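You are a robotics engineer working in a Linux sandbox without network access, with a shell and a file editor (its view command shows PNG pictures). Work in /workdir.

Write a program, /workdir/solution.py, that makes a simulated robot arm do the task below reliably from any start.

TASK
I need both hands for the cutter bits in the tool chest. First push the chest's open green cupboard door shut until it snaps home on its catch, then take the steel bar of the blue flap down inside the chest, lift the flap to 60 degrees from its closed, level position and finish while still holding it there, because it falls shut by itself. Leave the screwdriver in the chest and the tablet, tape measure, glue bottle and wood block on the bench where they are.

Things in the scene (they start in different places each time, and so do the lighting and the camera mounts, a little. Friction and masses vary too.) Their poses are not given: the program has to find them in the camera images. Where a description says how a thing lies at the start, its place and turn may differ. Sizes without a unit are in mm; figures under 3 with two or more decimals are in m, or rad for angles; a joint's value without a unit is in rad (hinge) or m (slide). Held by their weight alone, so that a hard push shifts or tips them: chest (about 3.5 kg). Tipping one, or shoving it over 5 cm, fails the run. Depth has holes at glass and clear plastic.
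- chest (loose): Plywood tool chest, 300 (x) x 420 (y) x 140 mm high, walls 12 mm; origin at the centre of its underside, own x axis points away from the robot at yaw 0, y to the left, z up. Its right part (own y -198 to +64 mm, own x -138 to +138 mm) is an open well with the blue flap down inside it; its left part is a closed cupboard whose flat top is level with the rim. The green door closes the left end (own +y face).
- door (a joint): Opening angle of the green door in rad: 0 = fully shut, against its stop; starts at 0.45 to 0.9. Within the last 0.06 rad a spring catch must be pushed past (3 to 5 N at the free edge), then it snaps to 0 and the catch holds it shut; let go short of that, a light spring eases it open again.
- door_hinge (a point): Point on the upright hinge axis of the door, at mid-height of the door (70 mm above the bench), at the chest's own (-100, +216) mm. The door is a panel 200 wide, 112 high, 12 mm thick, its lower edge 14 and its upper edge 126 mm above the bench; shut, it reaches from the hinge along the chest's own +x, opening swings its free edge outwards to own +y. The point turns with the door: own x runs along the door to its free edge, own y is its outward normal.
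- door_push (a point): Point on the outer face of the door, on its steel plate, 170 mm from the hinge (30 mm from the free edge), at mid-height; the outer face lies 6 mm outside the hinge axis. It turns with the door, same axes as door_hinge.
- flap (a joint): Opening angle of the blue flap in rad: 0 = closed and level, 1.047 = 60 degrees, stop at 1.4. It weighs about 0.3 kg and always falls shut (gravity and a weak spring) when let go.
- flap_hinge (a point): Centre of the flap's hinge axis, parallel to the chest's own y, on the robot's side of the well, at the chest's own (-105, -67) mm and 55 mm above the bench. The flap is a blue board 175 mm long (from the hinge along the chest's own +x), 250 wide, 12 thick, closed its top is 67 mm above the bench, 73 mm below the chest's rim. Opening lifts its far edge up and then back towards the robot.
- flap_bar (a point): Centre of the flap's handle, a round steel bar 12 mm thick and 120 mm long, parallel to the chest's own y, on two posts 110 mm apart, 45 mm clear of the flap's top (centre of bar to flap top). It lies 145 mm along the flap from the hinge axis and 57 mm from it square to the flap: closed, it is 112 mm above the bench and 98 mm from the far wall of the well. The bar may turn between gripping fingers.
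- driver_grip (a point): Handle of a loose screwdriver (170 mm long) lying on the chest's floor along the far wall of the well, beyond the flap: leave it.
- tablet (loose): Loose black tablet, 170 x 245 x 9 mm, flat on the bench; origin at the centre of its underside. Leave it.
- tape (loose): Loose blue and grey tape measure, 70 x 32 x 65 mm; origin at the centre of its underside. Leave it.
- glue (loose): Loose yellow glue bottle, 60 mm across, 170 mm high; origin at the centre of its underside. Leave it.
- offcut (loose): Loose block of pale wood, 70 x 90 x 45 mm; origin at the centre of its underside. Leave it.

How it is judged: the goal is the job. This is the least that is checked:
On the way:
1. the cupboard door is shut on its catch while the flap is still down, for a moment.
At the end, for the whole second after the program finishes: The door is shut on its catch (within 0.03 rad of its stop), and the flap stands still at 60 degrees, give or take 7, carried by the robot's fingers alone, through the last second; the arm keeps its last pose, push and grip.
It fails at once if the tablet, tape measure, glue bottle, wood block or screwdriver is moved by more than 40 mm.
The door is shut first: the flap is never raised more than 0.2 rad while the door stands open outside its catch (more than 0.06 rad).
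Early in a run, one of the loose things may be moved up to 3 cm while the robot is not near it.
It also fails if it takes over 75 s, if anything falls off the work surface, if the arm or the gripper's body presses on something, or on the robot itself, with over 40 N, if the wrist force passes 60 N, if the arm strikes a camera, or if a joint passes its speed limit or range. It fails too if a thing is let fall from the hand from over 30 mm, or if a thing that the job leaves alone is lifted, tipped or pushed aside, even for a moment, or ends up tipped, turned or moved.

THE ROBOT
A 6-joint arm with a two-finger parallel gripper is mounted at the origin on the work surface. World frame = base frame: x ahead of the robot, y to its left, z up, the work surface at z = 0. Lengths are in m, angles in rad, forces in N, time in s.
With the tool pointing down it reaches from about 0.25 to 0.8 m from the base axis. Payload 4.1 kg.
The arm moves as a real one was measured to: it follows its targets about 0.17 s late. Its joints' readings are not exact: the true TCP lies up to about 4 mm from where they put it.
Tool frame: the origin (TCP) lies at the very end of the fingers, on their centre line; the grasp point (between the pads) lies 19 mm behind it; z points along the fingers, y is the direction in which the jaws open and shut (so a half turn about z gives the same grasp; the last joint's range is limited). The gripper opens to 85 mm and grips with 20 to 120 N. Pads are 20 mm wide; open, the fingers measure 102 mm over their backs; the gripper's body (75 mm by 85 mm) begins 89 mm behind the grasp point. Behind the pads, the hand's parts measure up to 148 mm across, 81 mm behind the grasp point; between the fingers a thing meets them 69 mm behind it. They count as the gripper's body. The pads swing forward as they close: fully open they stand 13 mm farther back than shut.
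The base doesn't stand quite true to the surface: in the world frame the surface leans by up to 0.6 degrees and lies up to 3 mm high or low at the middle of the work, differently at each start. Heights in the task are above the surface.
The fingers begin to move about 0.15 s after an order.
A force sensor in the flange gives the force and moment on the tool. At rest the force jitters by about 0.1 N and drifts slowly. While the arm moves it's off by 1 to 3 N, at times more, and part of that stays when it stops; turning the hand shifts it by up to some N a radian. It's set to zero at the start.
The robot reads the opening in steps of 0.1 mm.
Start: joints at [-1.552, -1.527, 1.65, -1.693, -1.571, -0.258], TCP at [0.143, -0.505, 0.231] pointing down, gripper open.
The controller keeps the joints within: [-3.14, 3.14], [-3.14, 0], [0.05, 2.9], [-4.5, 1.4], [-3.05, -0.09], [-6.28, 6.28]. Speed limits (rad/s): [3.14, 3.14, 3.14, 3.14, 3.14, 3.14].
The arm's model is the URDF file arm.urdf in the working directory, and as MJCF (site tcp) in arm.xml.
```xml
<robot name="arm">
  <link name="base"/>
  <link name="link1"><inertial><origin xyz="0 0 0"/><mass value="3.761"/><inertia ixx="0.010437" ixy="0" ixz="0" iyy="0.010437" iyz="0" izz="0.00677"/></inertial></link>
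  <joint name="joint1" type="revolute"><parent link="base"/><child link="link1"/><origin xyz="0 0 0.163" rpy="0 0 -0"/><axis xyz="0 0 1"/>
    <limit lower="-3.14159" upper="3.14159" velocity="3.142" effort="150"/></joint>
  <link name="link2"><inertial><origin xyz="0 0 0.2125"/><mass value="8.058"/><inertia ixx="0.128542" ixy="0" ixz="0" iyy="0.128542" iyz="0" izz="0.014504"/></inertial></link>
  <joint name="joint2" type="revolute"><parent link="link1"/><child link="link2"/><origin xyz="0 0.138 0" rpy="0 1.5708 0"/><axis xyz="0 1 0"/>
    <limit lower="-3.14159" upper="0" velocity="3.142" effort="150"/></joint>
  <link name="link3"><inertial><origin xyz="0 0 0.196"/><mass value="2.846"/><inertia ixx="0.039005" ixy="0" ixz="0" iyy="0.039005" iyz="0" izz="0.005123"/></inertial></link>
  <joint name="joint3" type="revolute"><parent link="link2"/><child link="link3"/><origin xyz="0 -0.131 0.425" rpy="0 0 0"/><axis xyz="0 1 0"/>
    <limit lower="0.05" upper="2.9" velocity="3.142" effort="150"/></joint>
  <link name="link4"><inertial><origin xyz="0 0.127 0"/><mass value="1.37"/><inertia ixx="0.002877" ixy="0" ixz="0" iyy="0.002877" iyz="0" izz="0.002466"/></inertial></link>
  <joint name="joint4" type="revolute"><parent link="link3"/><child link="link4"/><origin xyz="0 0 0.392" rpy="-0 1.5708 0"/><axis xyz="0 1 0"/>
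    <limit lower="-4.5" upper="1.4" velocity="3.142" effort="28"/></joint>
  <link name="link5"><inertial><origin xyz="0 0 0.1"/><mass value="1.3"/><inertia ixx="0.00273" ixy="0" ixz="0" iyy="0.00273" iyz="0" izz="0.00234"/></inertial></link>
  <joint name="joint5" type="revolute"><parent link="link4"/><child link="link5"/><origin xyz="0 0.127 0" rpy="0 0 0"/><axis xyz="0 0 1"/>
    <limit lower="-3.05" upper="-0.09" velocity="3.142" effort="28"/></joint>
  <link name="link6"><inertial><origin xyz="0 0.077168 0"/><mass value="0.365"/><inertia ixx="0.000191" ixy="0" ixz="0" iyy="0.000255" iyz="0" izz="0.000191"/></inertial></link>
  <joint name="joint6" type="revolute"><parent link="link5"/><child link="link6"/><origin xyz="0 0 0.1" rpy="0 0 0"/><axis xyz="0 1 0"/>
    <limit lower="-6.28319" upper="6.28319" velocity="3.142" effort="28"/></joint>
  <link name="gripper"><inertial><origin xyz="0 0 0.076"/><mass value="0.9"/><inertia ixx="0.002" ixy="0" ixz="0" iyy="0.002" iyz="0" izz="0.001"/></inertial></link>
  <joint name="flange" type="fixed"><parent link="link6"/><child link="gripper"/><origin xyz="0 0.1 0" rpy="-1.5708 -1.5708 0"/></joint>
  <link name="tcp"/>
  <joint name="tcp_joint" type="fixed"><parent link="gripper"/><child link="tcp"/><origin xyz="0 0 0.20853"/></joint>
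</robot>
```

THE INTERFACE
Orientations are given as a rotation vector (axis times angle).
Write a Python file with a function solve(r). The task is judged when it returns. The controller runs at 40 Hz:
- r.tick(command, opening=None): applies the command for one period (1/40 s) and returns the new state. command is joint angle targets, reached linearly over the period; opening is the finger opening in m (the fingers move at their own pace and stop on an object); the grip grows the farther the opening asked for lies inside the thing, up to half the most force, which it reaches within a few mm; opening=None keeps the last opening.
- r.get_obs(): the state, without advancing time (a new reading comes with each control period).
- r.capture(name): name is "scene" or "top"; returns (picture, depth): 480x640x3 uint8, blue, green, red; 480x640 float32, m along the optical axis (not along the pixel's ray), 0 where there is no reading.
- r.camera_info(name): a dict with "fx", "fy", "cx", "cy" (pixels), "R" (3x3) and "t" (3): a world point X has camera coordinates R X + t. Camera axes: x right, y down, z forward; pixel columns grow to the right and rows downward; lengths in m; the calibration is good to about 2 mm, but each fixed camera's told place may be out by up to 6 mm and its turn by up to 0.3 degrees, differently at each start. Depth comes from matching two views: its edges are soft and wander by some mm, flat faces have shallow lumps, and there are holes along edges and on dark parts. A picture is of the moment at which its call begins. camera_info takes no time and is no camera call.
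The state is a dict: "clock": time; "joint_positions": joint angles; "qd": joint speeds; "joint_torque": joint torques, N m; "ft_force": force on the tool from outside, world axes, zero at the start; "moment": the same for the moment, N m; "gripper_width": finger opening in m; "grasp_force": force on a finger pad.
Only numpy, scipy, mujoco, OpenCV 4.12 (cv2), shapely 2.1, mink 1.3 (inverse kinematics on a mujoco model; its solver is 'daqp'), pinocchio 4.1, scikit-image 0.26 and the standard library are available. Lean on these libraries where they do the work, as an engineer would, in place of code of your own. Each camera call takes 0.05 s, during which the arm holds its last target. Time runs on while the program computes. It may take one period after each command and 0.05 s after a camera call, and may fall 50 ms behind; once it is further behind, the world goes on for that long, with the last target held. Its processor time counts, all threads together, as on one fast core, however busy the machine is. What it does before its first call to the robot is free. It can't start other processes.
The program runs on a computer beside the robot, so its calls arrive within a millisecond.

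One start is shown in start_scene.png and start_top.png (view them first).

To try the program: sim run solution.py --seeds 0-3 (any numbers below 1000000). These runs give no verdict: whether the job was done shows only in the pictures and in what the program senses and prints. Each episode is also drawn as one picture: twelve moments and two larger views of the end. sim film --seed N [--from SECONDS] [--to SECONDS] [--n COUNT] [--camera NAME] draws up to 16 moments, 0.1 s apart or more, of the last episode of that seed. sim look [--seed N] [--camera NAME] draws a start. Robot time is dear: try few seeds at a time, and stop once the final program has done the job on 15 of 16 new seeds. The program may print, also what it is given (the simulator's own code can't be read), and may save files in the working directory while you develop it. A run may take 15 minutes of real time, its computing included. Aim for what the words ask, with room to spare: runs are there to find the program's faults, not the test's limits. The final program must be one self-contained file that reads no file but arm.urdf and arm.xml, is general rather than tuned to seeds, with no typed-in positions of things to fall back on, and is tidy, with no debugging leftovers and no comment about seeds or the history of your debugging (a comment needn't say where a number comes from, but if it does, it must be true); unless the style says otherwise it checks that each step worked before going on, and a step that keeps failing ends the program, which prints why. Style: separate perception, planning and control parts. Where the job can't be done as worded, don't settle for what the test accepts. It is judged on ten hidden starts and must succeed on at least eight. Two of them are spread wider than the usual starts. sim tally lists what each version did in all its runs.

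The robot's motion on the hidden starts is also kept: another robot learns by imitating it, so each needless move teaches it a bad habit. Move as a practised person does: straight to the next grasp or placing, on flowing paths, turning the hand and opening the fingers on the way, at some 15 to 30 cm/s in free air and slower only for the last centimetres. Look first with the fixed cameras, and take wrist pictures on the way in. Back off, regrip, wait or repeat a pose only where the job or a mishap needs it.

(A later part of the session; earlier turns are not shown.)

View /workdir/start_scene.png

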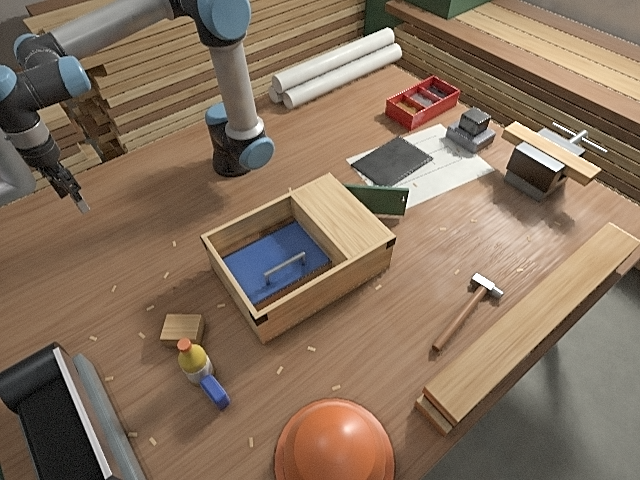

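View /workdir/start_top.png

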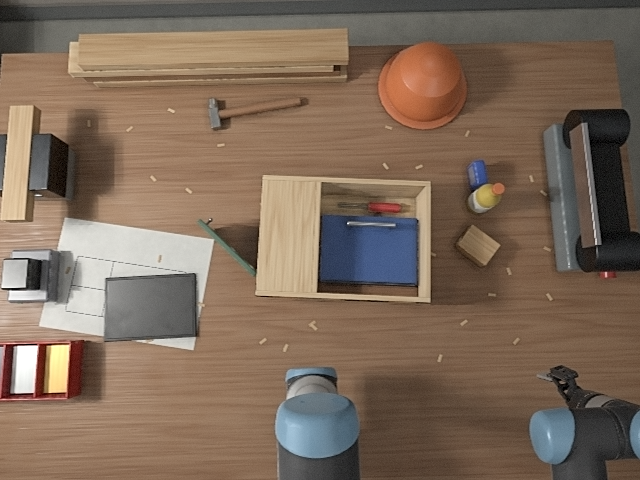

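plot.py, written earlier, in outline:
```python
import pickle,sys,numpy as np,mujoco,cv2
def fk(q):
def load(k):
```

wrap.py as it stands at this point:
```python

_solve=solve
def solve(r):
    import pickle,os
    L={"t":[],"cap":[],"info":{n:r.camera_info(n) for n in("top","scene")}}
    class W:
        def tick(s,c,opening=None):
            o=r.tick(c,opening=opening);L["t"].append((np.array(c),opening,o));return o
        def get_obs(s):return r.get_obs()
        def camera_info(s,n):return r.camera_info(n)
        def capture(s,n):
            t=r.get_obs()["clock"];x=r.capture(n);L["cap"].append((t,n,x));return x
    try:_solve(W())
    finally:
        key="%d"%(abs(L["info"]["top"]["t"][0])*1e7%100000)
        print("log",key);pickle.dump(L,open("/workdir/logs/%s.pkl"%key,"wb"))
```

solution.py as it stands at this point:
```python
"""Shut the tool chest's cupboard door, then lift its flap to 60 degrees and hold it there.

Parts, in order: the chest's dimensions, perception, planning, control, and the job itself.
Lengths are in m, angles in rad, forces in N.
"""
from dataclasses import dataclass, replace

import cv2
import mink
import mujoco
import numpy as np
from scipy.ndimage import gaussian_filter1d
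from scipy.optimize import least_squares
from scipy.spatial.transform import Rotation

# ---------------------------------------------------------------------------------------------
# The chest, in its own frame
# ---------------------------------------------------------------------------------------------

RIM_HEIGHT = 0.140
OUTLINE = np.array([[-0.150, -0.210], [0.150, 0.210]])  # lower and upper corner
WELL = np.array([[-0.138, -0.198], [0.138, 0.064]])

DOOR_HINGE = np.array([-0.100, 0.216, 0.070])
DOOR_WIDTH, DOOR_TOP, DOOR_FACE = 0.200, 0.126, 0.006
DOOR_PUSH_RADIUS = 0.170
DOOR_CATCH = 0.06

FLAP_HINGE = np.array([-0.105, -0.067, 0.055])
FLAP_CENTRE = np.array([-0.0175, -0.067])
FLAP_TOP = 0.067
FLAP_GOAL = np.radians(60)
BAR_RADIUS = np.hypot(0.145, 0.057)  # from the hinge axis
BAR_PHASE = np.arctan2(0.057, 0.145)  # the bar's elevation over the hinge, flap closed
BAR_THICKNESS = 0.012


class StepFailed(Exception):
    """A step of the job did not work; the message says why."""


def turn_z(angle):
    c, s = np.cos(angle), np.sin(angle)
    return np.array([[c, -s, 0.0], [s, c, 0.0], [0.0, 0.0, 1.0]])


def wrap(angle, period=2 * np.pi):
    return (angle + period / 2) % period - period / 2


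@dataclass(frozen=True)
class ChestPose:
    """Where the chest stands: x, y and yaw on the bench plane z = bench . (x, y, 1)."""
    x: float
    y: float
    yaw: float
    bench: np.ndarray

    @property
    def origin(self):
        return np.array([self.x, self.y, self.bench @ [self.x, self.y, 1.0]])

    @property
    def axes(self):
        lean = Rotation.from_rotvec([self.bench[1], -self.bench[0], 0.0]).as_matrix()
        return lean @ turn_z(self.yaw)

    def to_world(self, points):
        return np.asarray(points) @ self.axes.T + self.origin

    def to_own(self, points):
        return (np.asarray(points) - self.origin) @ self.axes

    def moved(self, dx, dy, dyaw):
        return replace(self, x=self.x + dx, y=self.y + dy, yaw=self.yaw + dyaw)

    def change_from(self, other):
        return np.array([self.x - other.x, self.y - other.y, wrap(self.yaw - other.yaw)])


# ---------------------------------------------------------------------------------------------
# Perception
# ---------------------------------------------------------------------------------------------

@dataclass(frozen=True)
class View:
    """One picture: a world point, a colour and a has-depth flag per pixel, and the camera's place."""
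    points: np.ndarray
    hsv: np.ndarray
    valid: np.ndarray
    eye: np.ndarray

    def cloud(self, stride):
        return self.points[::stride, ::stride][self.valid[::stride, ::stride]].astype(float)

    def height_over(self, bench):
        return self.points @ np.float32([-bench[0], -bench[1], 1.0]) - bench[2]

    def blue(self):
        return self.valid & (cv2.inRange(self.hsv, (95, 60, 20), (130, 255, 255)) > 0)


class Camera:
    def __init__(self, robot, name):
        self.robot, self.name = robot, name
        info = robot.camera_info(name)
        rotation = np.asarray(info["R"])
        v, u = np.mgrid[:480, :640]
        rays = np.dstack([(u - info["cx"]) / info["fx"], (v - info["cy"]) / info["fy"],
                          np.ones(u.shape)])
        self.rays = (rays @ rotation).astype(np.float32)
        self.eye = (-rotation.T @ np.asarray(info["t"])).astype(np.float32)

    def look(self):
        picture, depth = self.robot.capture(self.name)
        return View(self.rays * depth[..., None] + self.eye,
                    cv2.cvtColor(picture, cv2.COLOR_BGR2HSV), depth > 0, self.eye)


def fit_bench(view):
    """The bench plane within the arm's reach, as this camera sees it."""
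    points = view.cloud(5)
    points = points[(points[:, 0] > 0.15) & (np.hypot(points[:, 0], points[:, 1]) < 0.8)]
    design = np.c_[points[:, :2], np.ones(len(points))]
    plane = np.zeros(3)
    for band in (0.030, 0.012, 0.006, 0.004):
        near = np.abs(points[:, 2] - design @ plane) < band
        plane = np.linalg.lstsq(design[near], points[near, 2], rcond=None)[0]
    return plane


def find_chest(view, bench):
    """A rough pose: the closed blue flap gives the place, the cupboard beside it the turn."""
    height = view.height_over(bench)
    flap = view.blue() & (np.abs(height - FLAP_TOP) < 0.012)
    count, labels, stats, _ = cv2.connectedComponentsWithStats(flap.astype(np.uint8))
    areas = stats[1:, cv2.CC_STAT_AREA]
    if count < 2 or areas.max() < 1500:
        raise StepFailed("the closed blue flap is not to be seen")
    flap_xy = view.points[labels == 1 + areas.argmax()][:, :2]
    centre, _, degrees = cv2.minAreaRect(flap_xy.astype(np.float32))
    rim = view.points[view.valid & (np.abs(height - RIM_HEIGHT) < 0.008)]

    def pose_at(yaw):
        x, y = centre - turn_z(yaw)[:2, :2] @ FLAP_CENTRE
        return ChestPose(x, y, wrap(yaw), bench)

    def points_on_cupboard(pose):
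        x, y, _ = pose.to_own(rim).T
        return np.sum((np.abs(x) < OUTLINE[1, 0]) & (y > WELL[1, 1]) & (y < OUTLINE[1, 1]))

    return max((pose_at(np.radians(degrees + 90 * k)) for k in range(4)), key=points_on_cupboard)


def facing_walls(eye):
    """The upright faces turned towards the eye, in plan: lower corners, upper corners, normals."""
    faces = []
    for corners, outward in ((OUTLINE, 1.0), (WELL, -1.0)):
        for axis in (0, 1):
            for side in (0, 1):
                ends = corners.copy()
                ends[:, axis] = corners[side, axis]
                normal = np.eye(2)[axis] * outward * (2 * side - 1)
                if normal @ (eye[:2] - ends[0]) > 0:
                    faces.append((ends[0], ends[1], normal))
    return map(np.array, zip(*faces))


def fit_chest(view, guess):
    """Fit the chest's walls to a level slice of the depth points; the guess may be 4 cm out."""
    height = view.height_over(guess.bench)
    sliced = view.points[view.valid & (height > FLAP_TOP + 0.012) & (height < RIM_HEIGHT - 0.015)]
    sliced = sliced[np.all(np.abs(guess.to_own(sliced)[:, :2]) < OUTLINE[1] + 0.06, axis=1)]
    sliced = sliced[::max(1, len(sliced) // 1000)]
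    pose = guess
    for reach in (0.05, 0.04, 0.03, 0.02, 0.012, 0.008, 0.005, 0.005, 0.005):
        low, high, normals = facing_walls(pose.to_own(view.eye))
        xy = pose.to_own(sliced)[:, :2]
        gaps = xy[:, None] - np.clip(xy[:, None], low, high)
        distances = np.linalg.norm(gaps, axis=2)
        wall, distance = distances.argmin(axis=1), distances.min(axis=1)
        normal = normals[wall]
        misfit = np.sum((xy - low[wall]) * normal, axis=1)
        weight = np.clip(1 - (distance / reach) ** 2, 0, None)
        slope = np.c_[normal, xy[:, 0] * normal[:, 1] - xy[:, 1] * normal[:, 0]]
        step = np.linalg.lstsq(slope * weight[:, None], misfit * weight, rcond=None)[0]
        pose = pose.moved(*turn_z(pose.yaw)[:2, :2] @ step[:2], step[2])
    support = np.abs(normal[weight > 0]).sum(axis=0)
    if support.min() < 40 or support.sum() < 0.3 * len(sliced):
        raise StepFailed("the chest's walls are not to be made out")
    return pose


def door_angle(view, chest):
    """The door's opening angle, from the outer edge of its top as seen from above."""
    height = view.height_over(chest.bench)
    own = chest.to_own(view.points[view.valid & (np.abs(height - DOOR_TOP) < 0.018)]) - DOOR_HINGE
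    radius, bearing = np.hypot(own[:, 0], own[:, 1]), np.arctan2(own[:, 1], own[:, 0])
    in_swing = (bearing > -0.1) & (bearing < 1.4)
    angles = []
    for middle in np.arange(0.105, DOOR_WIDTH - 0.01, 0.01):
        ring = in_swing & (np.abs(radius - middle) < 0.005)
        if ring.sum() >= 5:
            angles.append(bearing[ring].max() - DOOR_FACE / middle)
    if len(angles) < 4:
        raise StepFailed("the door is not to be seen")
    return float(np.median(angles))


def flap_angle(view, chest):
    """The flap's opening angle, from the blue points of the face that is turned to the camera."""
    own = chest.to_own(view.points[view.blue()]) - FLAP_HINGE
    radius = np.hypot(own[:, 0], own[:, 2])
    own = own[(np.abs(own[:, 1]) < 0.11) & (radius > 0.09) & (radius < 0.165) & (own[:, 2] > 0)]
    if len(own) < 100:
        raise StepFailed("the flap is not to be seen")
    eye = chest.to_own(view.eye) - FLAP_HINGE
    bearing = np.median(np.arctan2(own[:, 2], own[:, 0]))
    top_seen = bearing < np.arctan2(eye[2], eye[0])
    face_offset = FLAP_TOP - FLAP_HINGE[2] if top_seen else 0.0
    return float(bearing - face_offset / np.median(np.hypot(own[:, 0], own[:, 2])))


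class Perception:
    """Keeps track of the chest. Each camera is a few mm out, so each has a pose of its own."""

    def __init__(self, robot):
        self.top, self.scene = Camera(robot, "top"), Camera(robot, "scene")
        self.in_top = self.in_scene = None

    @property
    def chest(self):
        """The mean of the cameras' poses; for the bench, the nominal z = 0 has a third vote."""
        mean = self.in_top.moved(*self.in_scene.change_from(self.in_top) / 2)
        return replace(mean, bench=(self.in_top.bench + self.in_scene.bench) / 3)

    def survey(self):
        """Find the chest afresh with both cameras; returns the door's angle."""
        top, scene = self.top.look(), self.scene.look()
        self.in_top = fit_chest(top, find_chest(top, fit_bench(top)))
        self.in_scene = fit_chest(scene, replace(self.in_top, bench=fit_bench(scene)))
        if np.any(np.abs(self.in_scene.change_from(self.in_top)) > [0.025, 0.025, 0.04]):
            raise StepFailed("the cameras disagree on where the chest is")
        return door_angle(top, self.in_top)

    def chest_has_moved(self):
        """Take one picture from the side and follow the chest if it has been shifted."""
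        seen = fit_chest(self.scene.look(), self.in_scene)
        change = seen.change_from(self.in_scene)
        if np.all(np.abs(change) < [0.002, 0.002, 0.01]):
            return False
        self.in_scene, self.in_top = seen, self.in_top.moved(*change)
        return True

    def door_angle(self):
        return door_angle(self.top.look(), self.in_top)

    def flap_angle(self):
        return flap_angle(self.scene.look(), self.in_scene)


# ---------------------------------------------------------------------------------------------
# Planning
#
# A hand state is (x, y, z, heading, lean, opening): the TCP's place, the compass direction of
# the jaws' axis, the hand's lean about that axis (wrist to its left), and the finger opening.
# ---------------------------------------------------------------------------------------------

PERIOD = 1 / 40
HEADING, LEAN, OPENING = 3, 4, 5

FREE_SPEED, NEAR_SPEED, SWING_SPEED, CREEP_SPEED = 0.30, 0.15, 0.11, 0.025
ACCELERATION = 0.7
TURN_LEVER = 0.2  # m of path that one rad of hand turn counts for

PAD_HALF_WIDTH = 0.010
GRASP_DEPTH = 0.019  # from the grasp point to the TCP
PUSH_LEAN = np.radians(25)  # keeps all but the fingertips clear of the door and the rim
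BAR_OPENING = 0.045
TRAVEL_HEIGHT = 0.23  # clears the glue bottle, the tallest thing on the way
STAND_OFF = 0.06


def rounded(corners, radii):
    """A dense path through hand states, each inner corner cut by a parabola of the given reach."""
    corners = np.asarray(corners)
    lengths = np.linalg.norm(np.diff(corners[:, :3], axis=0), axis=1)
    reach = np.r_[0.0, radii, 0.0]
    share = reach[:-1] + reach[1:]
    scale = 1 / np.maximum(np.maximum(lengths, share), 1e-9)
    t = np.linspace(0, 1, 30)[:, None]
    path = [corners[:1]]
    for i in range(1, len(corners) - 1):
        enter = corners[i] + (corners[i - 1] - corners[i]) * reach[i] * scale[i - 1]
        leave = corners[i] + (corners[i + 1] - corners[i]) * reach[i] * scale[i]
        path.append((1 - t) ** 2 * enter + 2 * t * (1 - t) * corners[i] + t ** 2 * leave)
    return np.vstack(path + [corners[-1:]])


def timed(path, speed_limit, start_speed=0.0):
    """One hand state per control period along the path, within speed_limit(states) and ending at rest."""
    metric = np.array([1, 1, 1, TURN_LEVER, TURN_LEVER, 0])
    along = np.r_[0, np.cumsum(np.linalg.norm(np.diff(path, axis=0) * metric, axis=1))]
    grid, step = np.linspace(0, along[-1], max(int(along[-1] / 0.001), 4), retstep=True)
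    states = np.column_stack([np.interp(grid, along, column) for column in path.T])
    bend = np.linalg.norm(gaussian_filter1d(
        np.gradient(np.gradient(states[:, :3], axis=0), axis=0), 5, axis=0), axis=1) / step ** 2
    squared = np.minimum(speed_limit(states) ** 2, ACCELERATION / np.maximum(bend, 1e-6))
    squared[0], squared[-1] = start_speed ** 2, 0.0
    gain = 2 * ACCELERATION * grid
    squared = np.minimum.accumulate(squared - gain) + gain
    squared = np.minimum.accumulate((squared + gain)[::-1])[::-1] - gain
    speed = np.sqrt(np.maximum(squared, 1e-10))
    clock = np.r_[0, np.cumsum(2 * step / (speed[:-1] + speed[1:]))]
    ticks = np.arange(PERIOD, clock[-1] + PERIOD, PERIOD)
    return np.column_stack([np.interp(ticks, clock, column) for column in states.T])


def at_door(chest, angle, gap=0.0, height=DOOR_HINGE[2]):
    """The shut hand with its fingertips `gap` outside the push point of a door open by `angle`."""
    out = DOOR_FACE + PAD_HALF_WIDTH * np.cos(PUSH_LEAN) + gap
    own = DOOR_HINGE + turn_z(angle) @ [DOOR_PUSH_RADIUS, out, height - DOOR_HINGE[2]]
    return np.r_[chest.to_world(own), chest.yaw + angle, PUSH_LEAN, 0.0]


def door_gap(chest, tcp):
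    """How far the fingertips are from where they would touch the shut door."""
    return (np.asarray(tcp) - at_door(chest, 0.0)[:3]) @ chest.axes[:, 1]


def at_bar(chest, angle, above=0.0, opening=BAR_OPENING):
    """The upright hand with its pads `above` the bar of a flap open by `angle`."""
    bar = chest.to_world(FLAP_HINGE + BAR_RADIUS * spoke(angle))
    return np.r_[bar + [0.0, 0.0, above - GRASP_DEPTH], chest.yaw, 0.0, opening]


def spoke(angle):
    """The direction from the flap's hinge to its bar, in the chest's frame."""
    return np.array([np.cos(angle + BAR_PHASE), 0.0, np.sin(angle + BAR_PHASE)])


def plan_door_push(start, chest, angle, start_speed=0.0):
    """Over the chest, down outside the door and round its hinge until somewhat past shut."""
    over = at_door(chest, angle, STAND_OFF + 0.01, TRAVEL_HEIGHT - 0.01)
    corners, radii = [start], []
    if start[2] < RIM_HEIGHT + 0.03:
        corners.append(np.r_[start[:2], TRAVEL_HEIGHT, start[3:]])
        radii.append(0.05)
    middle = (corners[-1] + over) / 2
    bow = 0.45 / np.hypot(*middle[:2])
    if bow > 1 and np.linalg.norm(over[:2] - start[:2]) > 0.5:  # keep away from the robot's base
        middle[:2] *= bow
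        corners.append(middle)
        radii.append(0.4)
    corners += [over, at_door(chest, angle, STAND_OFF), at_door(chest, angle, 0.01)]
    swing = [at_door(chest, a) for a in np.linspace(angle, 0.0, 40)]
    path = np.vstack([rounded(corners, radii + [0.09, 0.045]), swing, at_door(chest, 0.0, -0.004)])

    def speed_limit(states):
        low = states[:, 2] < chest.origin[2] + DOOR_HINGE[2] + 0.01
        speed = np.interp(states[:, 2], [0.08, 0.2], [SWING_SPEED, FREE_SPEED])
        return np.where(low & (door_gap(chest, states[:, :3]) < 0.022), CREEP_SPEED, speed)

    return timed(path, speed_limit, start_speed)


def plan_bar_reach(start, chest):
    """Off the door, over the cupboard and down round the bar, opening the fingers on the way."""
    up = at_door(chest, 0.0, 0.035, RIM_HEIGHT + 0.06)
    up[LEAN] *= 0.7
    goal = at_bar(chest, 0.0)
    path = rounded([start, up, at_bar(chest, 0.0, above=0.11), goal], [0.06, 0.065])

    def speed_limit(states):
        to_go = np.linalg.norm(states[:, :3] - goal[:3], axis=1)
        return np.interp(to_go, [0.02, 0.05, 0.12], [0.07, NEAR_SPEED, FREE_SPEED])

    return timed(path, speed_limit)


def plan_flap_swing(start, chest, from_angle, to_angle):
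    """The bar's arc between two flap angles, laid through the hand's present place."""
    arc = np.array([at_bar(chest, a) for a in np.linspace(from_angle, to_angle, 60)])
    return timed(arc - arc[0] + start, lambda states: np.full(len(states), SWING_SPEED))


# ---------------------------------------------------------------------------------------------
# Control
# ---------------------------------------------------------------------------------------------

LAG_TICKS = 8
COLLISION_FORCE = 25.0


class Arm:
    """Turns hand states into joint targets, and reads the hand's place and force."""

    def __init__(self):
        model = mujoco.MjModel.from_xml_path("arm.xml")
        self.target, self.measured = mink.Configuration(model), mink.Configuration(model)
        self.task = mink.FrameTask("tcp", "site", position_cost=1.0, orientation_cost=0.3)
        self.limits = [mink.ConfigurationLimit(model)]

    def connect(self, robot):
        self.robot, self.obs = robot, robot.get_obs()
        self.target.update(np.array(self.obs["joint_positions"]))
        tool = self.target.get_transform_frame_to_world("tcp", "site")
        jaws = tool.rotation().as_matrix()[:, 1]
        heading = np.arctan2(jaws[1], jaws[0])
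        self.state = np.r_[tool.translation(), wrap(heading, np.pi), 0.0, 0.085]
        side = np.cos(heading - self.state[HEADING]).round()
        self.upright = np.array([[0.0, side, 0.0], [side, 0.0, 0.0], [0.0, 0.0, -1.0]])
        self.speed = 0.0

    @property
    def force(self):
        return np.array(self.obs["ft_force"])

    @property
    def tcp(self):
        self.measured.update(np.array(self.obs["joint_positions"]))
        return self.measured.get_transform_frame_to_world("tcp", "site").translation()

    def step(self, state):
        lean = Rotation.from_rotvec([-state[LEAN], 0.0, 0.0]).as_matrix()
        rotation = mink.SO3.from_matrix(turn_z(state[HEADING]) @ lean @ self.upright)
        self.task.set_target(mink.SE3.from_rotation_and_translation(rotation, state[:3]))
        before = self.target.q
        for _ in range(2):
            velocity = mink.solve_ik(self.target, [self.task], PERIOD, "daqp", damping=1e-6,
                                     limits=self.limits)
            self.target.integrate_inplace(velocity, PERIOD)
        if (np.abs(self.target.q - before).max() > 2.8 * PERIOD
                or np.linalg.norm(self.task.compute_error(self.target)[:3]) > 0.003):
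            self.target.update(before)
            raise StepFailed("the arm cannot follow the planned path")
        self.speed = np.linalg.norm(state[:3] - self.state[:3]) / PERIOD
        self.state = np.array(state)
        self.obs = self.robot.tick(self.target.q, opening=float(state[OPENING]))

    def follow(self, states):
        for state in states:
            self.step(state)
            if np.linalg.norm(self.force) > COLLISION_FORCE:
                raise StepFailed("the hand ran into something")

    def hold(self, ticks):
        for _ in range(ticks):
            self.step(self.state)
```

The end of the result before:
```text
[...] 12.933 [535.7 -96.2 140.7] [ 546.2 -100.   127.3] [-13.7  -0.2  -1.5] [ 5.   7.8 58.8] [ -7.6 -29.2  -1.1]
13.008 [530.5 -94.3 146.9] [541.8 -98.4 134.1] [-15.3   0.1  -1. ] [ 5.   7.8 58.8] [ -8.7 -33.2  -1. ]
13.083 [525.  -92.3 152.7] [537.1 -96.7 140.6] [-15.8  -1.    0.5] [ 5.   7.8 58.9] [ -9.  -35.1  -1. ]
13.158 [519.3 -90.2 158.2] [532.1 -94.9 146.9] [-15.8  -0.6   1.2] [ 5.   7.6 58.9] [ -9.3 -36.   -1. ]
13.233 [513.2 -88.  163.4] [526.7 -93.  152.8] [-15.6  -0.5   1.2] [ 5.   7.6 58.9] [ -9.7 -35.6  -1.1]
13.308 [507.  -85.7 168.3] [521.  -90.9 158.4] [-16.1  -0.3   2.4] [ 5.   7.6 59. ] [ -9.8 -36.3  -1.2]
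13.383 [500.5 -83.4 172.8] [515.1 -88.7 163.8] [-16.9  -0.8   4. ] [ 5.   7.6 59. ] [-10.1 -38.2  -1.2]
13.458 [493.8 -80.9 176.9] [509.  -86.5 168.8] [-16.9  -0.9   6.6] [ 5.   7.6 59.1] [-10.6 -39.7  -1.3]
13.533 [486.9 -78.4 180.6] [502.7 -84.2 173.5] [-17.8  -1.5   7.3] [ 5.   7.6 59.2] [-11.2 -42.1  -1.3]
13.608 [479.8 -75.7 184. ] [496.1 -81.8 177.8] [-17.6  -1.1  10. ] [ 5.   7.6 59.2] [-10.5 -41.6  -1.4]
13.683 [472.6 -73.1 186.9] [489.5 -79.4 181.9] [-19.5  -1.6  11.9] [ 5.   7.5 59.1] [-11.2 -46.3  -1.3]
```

```bash
cd /workdir; cat > edit.py <<'E'
s=open("solution.py").read()
s=s.replace("from scipy.optimize import least_squares\n","")
a=s.index("def flap_angle(view");b=s.index("class Perception")
s=s[:a]+'''def flap_angle(view, chest):
    """The flap's opening angle, from the bearing of the blue points on its outer part."""
    own = chest.to_own(view.points[view.blue()]) - FLAP_HINGE
    radius = np.hypot(own[:, 0], own[:, 2])
    outer = (np.abs(own[:, 1]) < 0.12) & (radius > 0.14) & (radius < 0.185) & (own[:, 2] > 0)
    if outer.sum() < 40:
        raise StepFailed("the flap is not to be seen")
    bearing = np.arctan2(own[outer, 2], own[outer, 0])
    return float(np.median(bearing - FLAP_THICKNESS / 2 / radius[outer]))


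'''+s[b:]
s=s.replace("FLAP_TOP = 0.067\n","FLAP_TOP, FLAP_THICKNESS = 0.067, 0.012\n")
a=s.index("PERIOD = 1 / 40")
s=s[:a]+'''PERIOD = 1 / 40
HEADING, LEAN, OPENING = 3, 4, 5

FREE_SPEED, NEAR_SPEED, SWING_SPEED, LIFT_SPEED, CREEP_SPEED = 0.29, 0.18, 0.12, 0.10, 0.025
ACCELERATION = 0.7
TURN_LEVER = 0.15  # m of path that one rad of hand turn counts for

PAD_HALF_WIDTH = 0.010
GRASP_DEPTH = 0.019  # from the grasp point to the TCP
PUSH_LEAN = np.radians(25)  # keeps all but the fingertips clear of the door and the rim
PASSING_OPENING, READY_OPENING = 0.046, 0.032  # as the fingertips pass the bar; round it
TRAVEL_HEIGHT = 0.23  # clears the glue bottle, the tallest thing on the way
BASE_BERTH = 0.45  # long moves bow out towards this distance from the robot's base
STAND_OFF = 0.06  # from the door on the way down; enough even if the chest has been shifted


def rounded(corners, radii):
    """A dense path through hand states, each inner corner cut by a parabola of the given reach."""
    corners = np.asarray(corners)
    lengths = np.linalg.norm(np.diff(corners[:, :3], axis=0), axis=1)
    reach = np.r_[0.0, radii, 0.0]
    scale = 1 / np.maximum(lengths, reach[:-1] + reach[1:])
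    t = np.linspace(0, 1, 60)[:, None]
    path = [corners[:1]]
    for i in range(1, len(corners) - 1):
        enter = corners[i] + (corners[i - 1] - corners[i]) * reach[i] * scale[i - 1]
        leave = corners[i] + (corners[i + 1] - corners[i]) * reach[i] * scale[i]
        path.append((1 - t) ** 2 * enter + 2 * t * (1 - t) * corners[i] + t ** 2 * leave)
    return np.vstack(path + [corners[-1:]])


def timed(path, speed_limit, start_speed=0.0):
    """One hand state per period along the path, ending at rest.

    speed_limit is a speed, or a function that gives one for each of an array of states.
    """
    moves = np.diff(path, axis=0)
    along = np.r_[0, np.cumsum(np.maximum(np.linalg.norm(moves[:, :3], axis=1),
                                          TURN_LEVER * np.linalg.norm(moves[:, 3:5], axis=1)))]
    if along[-1] < 1e-5:
        return np.array(path[-1:])
    grid, step = np.linspace(0, along[-1], max(int(along[-1] / 0.0005), 8), retstep=True)
    states = np.column_stack([np.interp(grid, along, column) for column in np.transpose(path)])
    bend = np.gradient(np.gradient(states[:, :3], step, axis=0), step, axis=0)
    bend = np.linalg.norm(gaussian_filter1d(bend, 15, axis=0), axis=1)
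    limit = speed_limit(states) if callable(speed_limit) else speed_limit
    squared = np.minimum(limit ** 2, ACCELERATION / np.maximum(bend, 1e-6))
    squared[0], squared[-1] = start_speed ** 2, 0.0
    gain = 2 * ACCELERATION * grid
    squared = np.minimum.accumulate(squared - gain) + gain
    squared = np.minimum.accumulate((squared + gain)[::-1])[::-1] - gain
    speed = np.sqrt(np.maximum(squared, 1e-10))
    clock = np.r_[0, np.cumsum(2 * step / (speed[:-1] + speed[1:]))]
    ticks = np.arange(PERIOD, clock[-1] + PERIOD, PERIOD)
    return np.column_stack([np.interp(ticks, clock, column) for column in states.T])


def shifted(state, offset):
    return state + np.r_[offset, 0.0, 0.0, 0.0]


def carried_along(states, old, new):
    """States planned for the chest at `old`, eased over to fit the chest at `new`."""
    target = states.copy()
    target[:, :3] = new.to_world(old.to_own(states[:, :3]))
    target[:, HEADING] += new.change_from(old)[2]
    phase = np.clip(np.arange(1, len(states) + 1) * PERIOD / 0.6, 0, 1)[:, None]
    return states + (target - states) * (1 - np.cos(np.pi * phase)) / 2


def at_door(chest, angle, gap=0.0, height=DOOR_HINGE[2]):
    """The shut hand with its fingertips `gap` outside the push point of a door open by `angle`."""
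    out = DOOR_FACE + PAD_HALF_WIDTH * np.cos(PUSH_LEAN) + gap
    own = DOOR_HINGE + turn_z(angle) @ [DOOR_PUSH_RADIUS, out, height - DOOR_HINGE[2]]
    return np.r_[chest.to_world(own), chest.yaw + angle, PUSH_LEAN, 0.0]


def door_gap(chest, tcp):
    """How far the fingertips are from where they would touch the shut door."""
    return (tcp - at_door(chest, 0.0)[:3]) @ chest.axes[:, 1]


def spoke(angle):
    """The direction from the flap's hinge to its bar, in the chest's frame."""
    return np.array([np.cos(angle + BAR_PHASE), 0.0, np.sin(angle + BAR_PHASE)])


def at_bar(chest, angle, above=0.0, opening=PASSING_OPENING):
    """The upright hand with its pads `above` the bar of a flap open by `angle`."""
    bar = chest.to_world(FLAP_HINGE + BAR_RADIUS * spoke(angle))
    return np.r_[bar + [0.0, 0.0, above - GRASP_DEPTH], chest.yaw, 0.0, opening]


def held_angle(chest, tcp):
    """The flap's angle if its bar is between the pads of the upright hand."""
    x, _, z = chest.to_own(tcp + [0.0, 0.0, GRASP_DEPTH]) - FLAP_HINGE
    return np.arctan2(z, x) - BAR_PHASE


def plan_door_push(start, chest, angle):
    """Over the chest, down outside the door and round its hinge until somewhat past shut."""
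    over = at_door(chest, angle, STAND_OFF + 0.01, TRAVEL_HEIGHT)
    corners, radii = [start], []
    middle = (start + over) / 2
    if np.hypot(*middle[:2]) < BASE_BERTH:
        middle[:2] *= BASE_BERTH / np.hypot(*middle[:2])
        corners.append(middle)
        radii.append(0.4)
    corners += [over, at_door(chest, angle, STAND_OFF), at_door(chest, angle, 0.005)]
    swing = [at_door(chest, a) for a in np.linspace(angle, 0.0, 60)]
    path = np.vstack([rounded(corners, radii + [0.12, 0.05]), swing, at_door(chest, 0.0, -0.005)])

    def speed_limit(states):
        height = states[:, 2] - chest.origin[2]
        speed = np.interp(height, [0.10, 0.21, TRAVEL_HEIGHT - 0.005],
                          [SWING_SPEED, NEAR_SPEED + 0.03, FREE_SPEED])
        at_catch = (height < DOOR_HINGE[2] + 0.01) & (door_gap(chest, states[:, :3]) < 0.021)
        return np.where(at_catch, CREEP_SPEED, speed)

    return timed(path, speed_limit)


def plan_bar_reach(start, chest):
    """Off the door if the hand is there, over the cupboard and down round the bar."""
    corners, radii = [start], []
    if start[2] < RIM_HEIGHT:
        up = at_door(chest, 0.0, 0.04, RIM_HEIGHT + 0.07)
        up[LEAN] *= 0.7
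        corners.append(up)
        radii.append(0.11)
    goal = at_bar(chest, 0.0, opening=READY_OPENING)
    corners += [at_bar(chest, 0.0, above=0.12), at_bar(chest, 0.0, above=0.015)]
    path = np.vstack([rounded(corners, radii + [0.09]), goal])

    def speed_limit(states):
        to_go = np.linalg.norm(states[:, :3] - goal[:3], axis=1)
        return np.interp(to_go, [0.025, 0.06, 0.18], [0.07, 0.15, 0.23])

    return timed(path, speed_limit)


def plan_flap_swing(start, chest, from_angle, to_angle):
    """The bar's arc between two flap angles, laid through the hand's present state."""
    arc = np.array([at_bar(chest, a) for a in np.linspace(from_angle, to_angle, 80)])
    return timed(arc - arc[0] + start, LIFT_SPEED)


def plan_retreat(start, chest):
    """Up and to a place over the well, from where both cameras see the chest and the door."""
    lookout = at_bar(chest, 0.0, above=0.16)
    up = shifted(start, [0.0, 0.0, max(lookout[2] - start[2], 0.01)])
    up[:2] += turn_z(start[HEADING])[:2, 1] * 0.1 * np.sin(start[LEAN])
    return timed(rounded([start, up, lookout], [0.04]), NEAR_SPEED)


# ---------------------------------------------------------------------------------------------
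# Control
# ---------------------------------------------------------------------------------------------

MAX_JOINT_SPEED = 2.5
SENSOR_TO_TCP = 0.3085  # the lever from the point the moment is given about
COLLISION_FORCE = 22.0
SETTLE_TICKS = 12  # for the arm and the fingers to catch up with their orders

CATCH_MET, CATCH_FREE, DOOR_STOP_FORCE = 1.5, 0.5, 8.5
CATCH_TRAVEL = 0.0075  # from feeling the catch to between its snap and the door's stop

TOUCH_FORCE = 1.0
CLOSING_SPEED = 0.022
GRIP_OPENING, GRIP_FORCE = 0.008, 12.0
YIELD_RATE = 0.0005  # m/s per N; low enough to be stable with the arm's lag


class Arm:
    """Turns hand states into joint targets, and reads the hand's place and load."""

    def __init__(self, robot):
        model = mujoco.MjModel.from_xml_path("arm.xml")
        self.target, self.measured = mink.Configuration(model), mink.Configuration(model)
        self.task = mink.FrameTask("tcp", "site", position_cost=1.0, orientation_cost=0.3)
        self.limits = [mink.ConfigurationLimit(model)]
        self.robot, self.obs = robot, robot.get_obs()
        self.target.update(np.array(self.obs["joint_positions"]))
        tool = self.target.get_transform_frame_to_world("tcp", "site")
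        jaws = tool.rotation().as_matrix()[:, 1]
        side = 1.0 if jaws[0] >= 0 else -1.0  # which way round the hand is, at heading 0
        self.upright = np.array([[0.0, side, 0.0], [side, 0.0, 0.0], [0.0, 0.0, -1.0]])
        heading = np.arctan2(side * jaws[1], side * jaws[0])
        self.state = np.r_[tool.translation(), heading, 0.0, self.width]

    @property
    def width(self):
        return self.obs["gripper_width"]

    @property
    def gripping(self):
        return self.obs["grasp_force"] > GRIP_FORCE and 0.005 < self.width < BAR_THICKNESS + 0.003

    @property
    def tcp(self):
        self.measured.update(np.array(self.obs["joint_positions"]))
        return self.measured.get_transform_frame_to_world("tcp", "site").translation()

    # Sideways loads are taken from the moment, which is much steadier than the force reading.

    def tip_load(self):
        """The level force on the fingertips of the leaning hand, square to the jaws' axis."""
        moment = self.obs["moment"] @ turn_z(self.state[HEADING])[:, 0]
        return moment / (SENSOR_TO_TCP * np.cos(self.state[LEAN]))

    def pad_load(self):
        """The force on the pads of the upright hand."""
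        sideways = np.cross(self.obs["moment"], [0.0, 0.0, -1.0]) / (SENSOR_TO_TCP - GRASP_DEPTH)
        return np.r_[sideways[:2], self.obs["ft_force"][2]]

    def step(self, state, guarded=True):
        lean = Rotation.from_rotvec([-state[LEAN], 0.0, 0.0]).as_matrix()
        rotation = mink.SO3.from_matrix(turn_z(state[HEADING]) @ lean @ self.upright)
        self.task.set_target(mink.SE3.from_rotation_and_translation(rotation, state[:3]))
        before = self.target.q
        for _ in range(2):
            velocity = mink.solve_ik(self.target, [self.task], PERIOD, "daqp", damping=1e-6,
                                     limits=self.limits)
            self.target.integrate_inplace(velocity, PERIOD)
        if (np.abs(self.target.q - before).max() > MAX_JOINT_SPEED * PERIOD
                or np.linalg.norm(self.task.compute_error(self.target)[:3]) > 0.003):
            self.target.update(before)
            raise StepFailed("the arm cannot follow the planned path")
        self.state = np.array(state)
        self.obs = self.robot.tick(self.target.q, opening=float(state[OPENING]))
        if guarded and np.linalg.norm(self.obs["ft_force"]) > COLLISION_FORCE:
            raise StepFailed("the hand ran into something")

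    def follow(self, states, guarded=True):
        for state in states:
            self.step(state, guarded)

    def halt(self):
        """Take back the lead that the targets have over the arm."""
        goal = np.r_[self.tcp, self.state[3:]]
        self.follow(np.linspace(self.state, goal, 4)[1:], guarded=False)


def then_still(states):
    return np.vstack([states, np.repeat(states[-1:], SETTLE_TICKS, axis=0)])


def push_past_catch(arm, chest, states):
    """Follow the door round until its catch is felt, then press on just until it snaps home."""
    free_loads = [arm.tip_load()]
    for state in then_still(states):
        arm.step(state)
        zero = np.median(free_loads[-15:])
        if door_gap(chest, arm.tcp) > 0.028 or arm.tcp[2] > DOOR_TOP - 0.03:
            free_loads.append(arm.tip_load())
        elif arm.tip_load() - zero > CATCH_MET:
            break
    else:
        raise StepFailed("the door's catch was not felt")
    lead = door_gap(chest, arm.tcp) - door_gap(chest, arm.state[:3])
    goal = shifted(arm.state, chest.axes[:, 1] * (lead - CATCH_TRAVEL))
    for state in then_still(timed([arm.state, goal], CREEP_SPEED, CREEP_SPEED)):
        arm.step(state)
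        if arm.tip_load() - zero < CATCH_FREE:
            return
        if arm.tip_load() - zero > DOOR_STOP_FORCE:
            break
    raise StepFailed("the door did not snap home")


class BarGrip:
    """Takes the flap's bar and swings it, giving way to it so that the chest is not dragged."""

    def __init__(self, arm, chest):
        self.arm, self.chest = arm, chest
        self.zero = arm.pad_load()

    def load(self):
        return self.arm.pad_load() - self.zero

    def close(self):
        """Close the fingers; from when one of them touches, move the hand to centre the bar."""
        arm, jaws = self.arm, self.chest.axes[:, 0]
        start, touch_width, side = arm.state, None, 0.0
        openings = np.arange(start[OPENING], GRIP_OPENING, -CLOSING_SPEED * PERIOD)
        for opening in np.r_[openings, np.full(SETTLE_TICKS, GRIP_OPENING)]:
            if touch_width is None:
                push = self.load() @ jaws
                if abs(push) > TOUCH_FORCE:
                    touch_width, side = arm.width, np.sign(push)
                else:
                    self.zero = self.zero + 0.15 * self.load()
            slack = max((touch_width or 0.0) - max(opening, BAR_THICKNESS), 0.0)
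            state = shifted(start, jaws * side * slack / 2)
            state[OPENING] = opening
            arm.step(state)
            if arm.gripping and opening == GRIP_OPENING:
                return
        raise StepFailed("the fingers did not close on the bar")

    def swing(self, from_angle, to_angle, guarded=True):
        """Follow the bar's arc, yielding to all load that is not along it."""
        arm, offset = self.arm, np.zeros(3)
        for state in then_still(plan_flap_swing(arm.state, self.chest, from_angle, to_angle)):
            along = self.chest.axes @ spoke(held_angle(self.chest, arm.tcp) + np.pi / 2)
            load = self.load()
            offset += YIELD_RATE * PERIOD * (load - along * (load @ along))
            arm.step(shifted(state, offset), guarded)
            if guarded and not arm.gripping:
                raise StepFailed("the bar slipped from the fingers")


# ---------------------------------------------------------------------------------------------
# The job
# ---------------------------------------------------------------------------------------------

ATTEMPTS = 3
LOOK_HEIGHT = 0.16  # where the chest is checked again, on the way down to the door
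DOOR_SHUT = 0.7 * DOOR_CATCH
FLAP_TOLERANCE = np.radians(4)


class Job:
    def __init__(self, robot):
        self.arm, self.eyes = Arm(robot), Perception(robot)
        self.grip = None

    def attempt(self):
        if self.eyes.in_top is None:
            door = self.eyes.survey()
        else:
            self.back_off()
            self.eyes.follow_chest()
            door = self.eyes.door_angle()
        if door > DOOR_SHUT:
            self.shut_door(door)
        self.take_bar()
        self.lift_flap()

    def shut_door(self, angle):
        arm, eyes = self.arm, self.eyes
        planned_for = eyes.chest
        plan = plan_door_push(arm.state, planned_for, angle)
        look = np.argmax(plan[:, 2] < LOOK_HEIGHT)
        # A picture holds the target for two periods: skipping a state either side keeps the pace.
        arm.follow(plan[:look])
        arm.step(plan[look + 1])
        eyes.follow_chest()
        push_past_catch(arm, eyes.chest, carried_along(plan[look + 3:], planned_for, eyes.chest))
        eyes.follow_chest()

    def take_bar(self):
        self.arm.follow(plan_bar_reach(self.arm.state, self.eyes.chest))
        door = self.eyes.door_angle()
        if door > DOOR_SHUT:
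            raise StepFailed(f"the door still stands open by {door:.2f} rad")
        self.grip = BarGrip(self.arm, self.eyes.chest)
        self.grip.close()

    def lift_flap(self):
        angle = 0.0
        for _ in range(ATTEMPTS):
            self.grip.swing(angle, FLAP_GOAL)
            angle = self.eyes.flap_angle()
            if abs(angle - FLAP_GOAL) < FLAP_TOLERANCE:
                print(f"Door shut; holding the flap at {np.degrees(angle):.1f} degrees.")
                return
        raise StepFailed(f"the flap stands at {np.degrees(angle):.0f} degrees")

    def back_off(self):
        """After a mishap: lay the flap down if it is held, let go and get clear."""
        arm, chest = self.arm, self.eyes.chest
        if self.grip is not None:
            if arm.gripping:
                self.grip.swing(held_angle(chest, arm.tcp), 0.0, guarded=False)
            arm.follow(then_still([np.r_[arm.state[:OPENING], PASSING_OPENING]]), guarded=False)
            self.grip = None
        retreat = plan_retreat(arm.state, chest)
        arm.follow(retreat[:SETTLE_TICKS], guarded=False)
        arm.follow(then_still(retreat[SETTLE_TICKS - 1:]))


def solve(r):
    job = Job(r)
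    for number in range(1, ATTEMPTS + 1):
        try:
            job.attempt()
            return
        except StepFailed as why:
            print(f"Attempt {number} failed: {why}.")
            job.arm.halt()
    print("Giving up: the job is not done.")
'''
a=s.index("    def chest_has_moved");b=s.index("    def door_angle(self)")
s=s[:a]+'''    def follow_chest(self):
        """Take one picture from the side, and follow the chest if it has been shifted."""
        seen = fit_chest(self.scene.look(), self.in_scene)
        change = seen.change_from(self.in_scene)
        if np.any(np.abs(change) > [0.002, 0.002, 0.01]):
            self.in_scene, self.in_top = seen, self.in_top.moved(*change)

'''+s[b:]
s=s.replace('''        self.in_top = fit_chest(top, find_chest(top, fit_bench(top)))
        self.in_scene = fit_chest(scene, replace(self.in_top, bench=fit_bench(scene)))
        if np.any(np.abs(self.in_scene.change_from(self.in_top)) > [0.025, 0.025, 0.04]):
            raise StepFailed("the cameras disagree on where the chest is")
        return door_angle(top, self.in_top)
''','''        in_top = fit_chest(top, find_chest(top, fit_bench(top)))
        in_scene = fit_chest(scene, replace(in_top, bench=fit_bench(scene)))
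        if np.any(np.abs(in_scene.change_from(in_top)) > [0.022, 0.022, 0.04]):
            raise StepFailed("the cameras disagree on where the chest is")
        door = door_angle(top, in_top)
        self.in_top, self.in_scene = in_top, in_scene
        return door
''')
open("solution.py","w").write(s)
E
python3 edit.py
cat > wrap.py <<'E'

_solve=solve
def solve(r):
    import pickle,os
    L={"t":[],"cap":[],"info":{n:r.camera_info(n) for n in("top","scene")}}
    class W:
        def tick(s,c,opening=None):
            o=r.tick(c,opening=opening);L["t"].append((np.array(c),opening,o));return o
        def get_obs(s):return r.get_obs()
        def camera_info(s,n):return r.camera_info(n)
        def capture(s,n):
            t=r.get_obs()["clock"];x=r.capture(n);L["cap"].append((t,n,x));return x
    try:
        _solve(W())
        for n in("top","scene"):W().capture(n)
    finally:
        key="%d"%(abs(L["info"]["top"]["t"][0])*1e7%100000)
        print("log",key);pickle.dump(L,open("/workdir/logs/%s.pkl"%key,"wb"))
E
cat > ana.py <<'E'
from plot import *
from solution import *
np.set_printoptions(precision=1,suppress=True,linewidth=220)
for k in sys.argv[1:]:
    L,t,C,P,F,W=load(k)
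    class R:
        def camera_info(s,n):return L["info"][n]
        def capture(s,n):return s.x
    r=R();cams={n:Camera(r,n) for n in("top","scene")};V=[]
    for tt,n,x in L["cap"]:r.x=x;V.append((tt,n,cams[n].look()))
    top,sc=V[0][2],V[1][2];a=fit_chest(top,find_chest(top,fit_bench(top)));b=fit_chest(sc,replace(a,bench=fit_bench(sc)))
    s=f"{k} chest {a.origin[:2]*1e3} yaw {np.degrees(a.yaw):.0f} door0 {door_angle(top,a):.2f} camdiff {b.change_from(a)*1e3} |"
    for tt,n,v in V[2:]:
        try:
          if n=="scene":
            p=fit_chest(v,b);s+=f" {tt:.1f}:{p.change_from(b)*1e3}"
            if tt>t[-1]-.1:s+=f" flap {np.degrees(flap_angle(v,p)):.1f}"
            last=p
          else:s+=f" door {door_angle(v,a.moved(*last.change_from(b))):.3f}"
        except StepFailed as e:s+=f" {tt:.1f}:FAIL {e}"
    c=replace(a.moved(*b.change_from(a)/2).moved(*last.change_from(b)),bench=(a.bench+b.bench)/3)
    print(s,"kin %.1f"%np.degrees(held_angle(c,P[-1])),"grip",W[-1]*[1e3,1e3,1])
E
sed -i 's/Fh=np.c_.*/Mo=np.array([o["moment"] for _,_,o in T]);Fh=np.c_[-(Mo*N).sum(1)\/.29,(Mo*Y).sum(1)\/.29,Fw[:,2]]/' plot.py
rm logs/*; cat solution.py wrap.py > dev.py; sim run dev.py --seeds 0-2; K=$(ls logs | sed 's/.pkl//'); python3 plot.py $K; python3 ana.py $K
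```

View /workdir/m.png

```text
seed 0: ran (14.52 s)
  peaks (forces smoothed over 0.04 s; joint_speed as a share of its limit): {'wrist_N': 12.54, 'joint_speed': 0.29}
  printed:
    Door shut; holding the flap at 58.8 degrees.
    log 49756
seed 1: ran (14.52 s, 0.07 s of it while the program computed)
  peaks (forces smoothed over 0.04 s; joint_speed as a share of its limit): {'wrist_N': 12.87, 'joint_speed': 0.29}
  printed:
    Door shut; holding the flap at 58.5 degrees.
    log 26020
seed 2: ran (14.89 s, 0.09 s of it while the program computed)
  peaks (forces smoothed over 0.04 s; joint_speed as a share of its limit): {'wrist_N': 12.56, 'joint_speed': 0.3}
  printed:
    Door shut; holding the flap at 58.3 degrees.
    log 65707
seed 0 drawn, picture: /workdir/pics/film_17_0.png
seed 1 drawn, picture: /workdir/pics/film_17_1.png
seed 2 drawn, picture: /workdir/pics/film_17_2.png
3 run
26020 chest [554.1 -53.4] yaw 9 door0 0.69 camdiff [ 6.  -7.9 -2.1] | 3.7:[0.9 0.  3.9] 6.6:[0.1 0.  3.7] door -0.012 13.0:[0.3 0.6 3.3] flap 58.7 door -0.008 13.1:[0.4 0.3 3.3] flap 58.8 kin 58.4 grip [ 8.   8.8 40.7]
49756 chest [550.  -27.7] yaw -20 door0 0.68 camdiff [-8.7 -0.  -2. ] | 4.0:[-0.  -0.1  1. ] 6.7:[ 0.   0.4 -2.1] door -0.007 13.1:[0.2 0.  1.8] flap 58.9 door -0.001 13.2:[-0.  -0.4  1.3] flap 58.9 kin 58.6 grip [ 8.   8.8 38.5]
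65707 chest [523.6  43.1] yaw 7 door0 0.76 camdiff [-8.1  5.4 -1.6] | 4.1:[ 0.4 -0.1  1.1] 7.0:[ 0.4 -0.3 -3.2] door 0.000 13.4:[-0.4 -0.3  0.1] flap 58.2 door -0.004 13.5:[-0.  -0.1  0.8] flap 58.5 kin 59.4 grip [ 8.   8.8 39.4]
```

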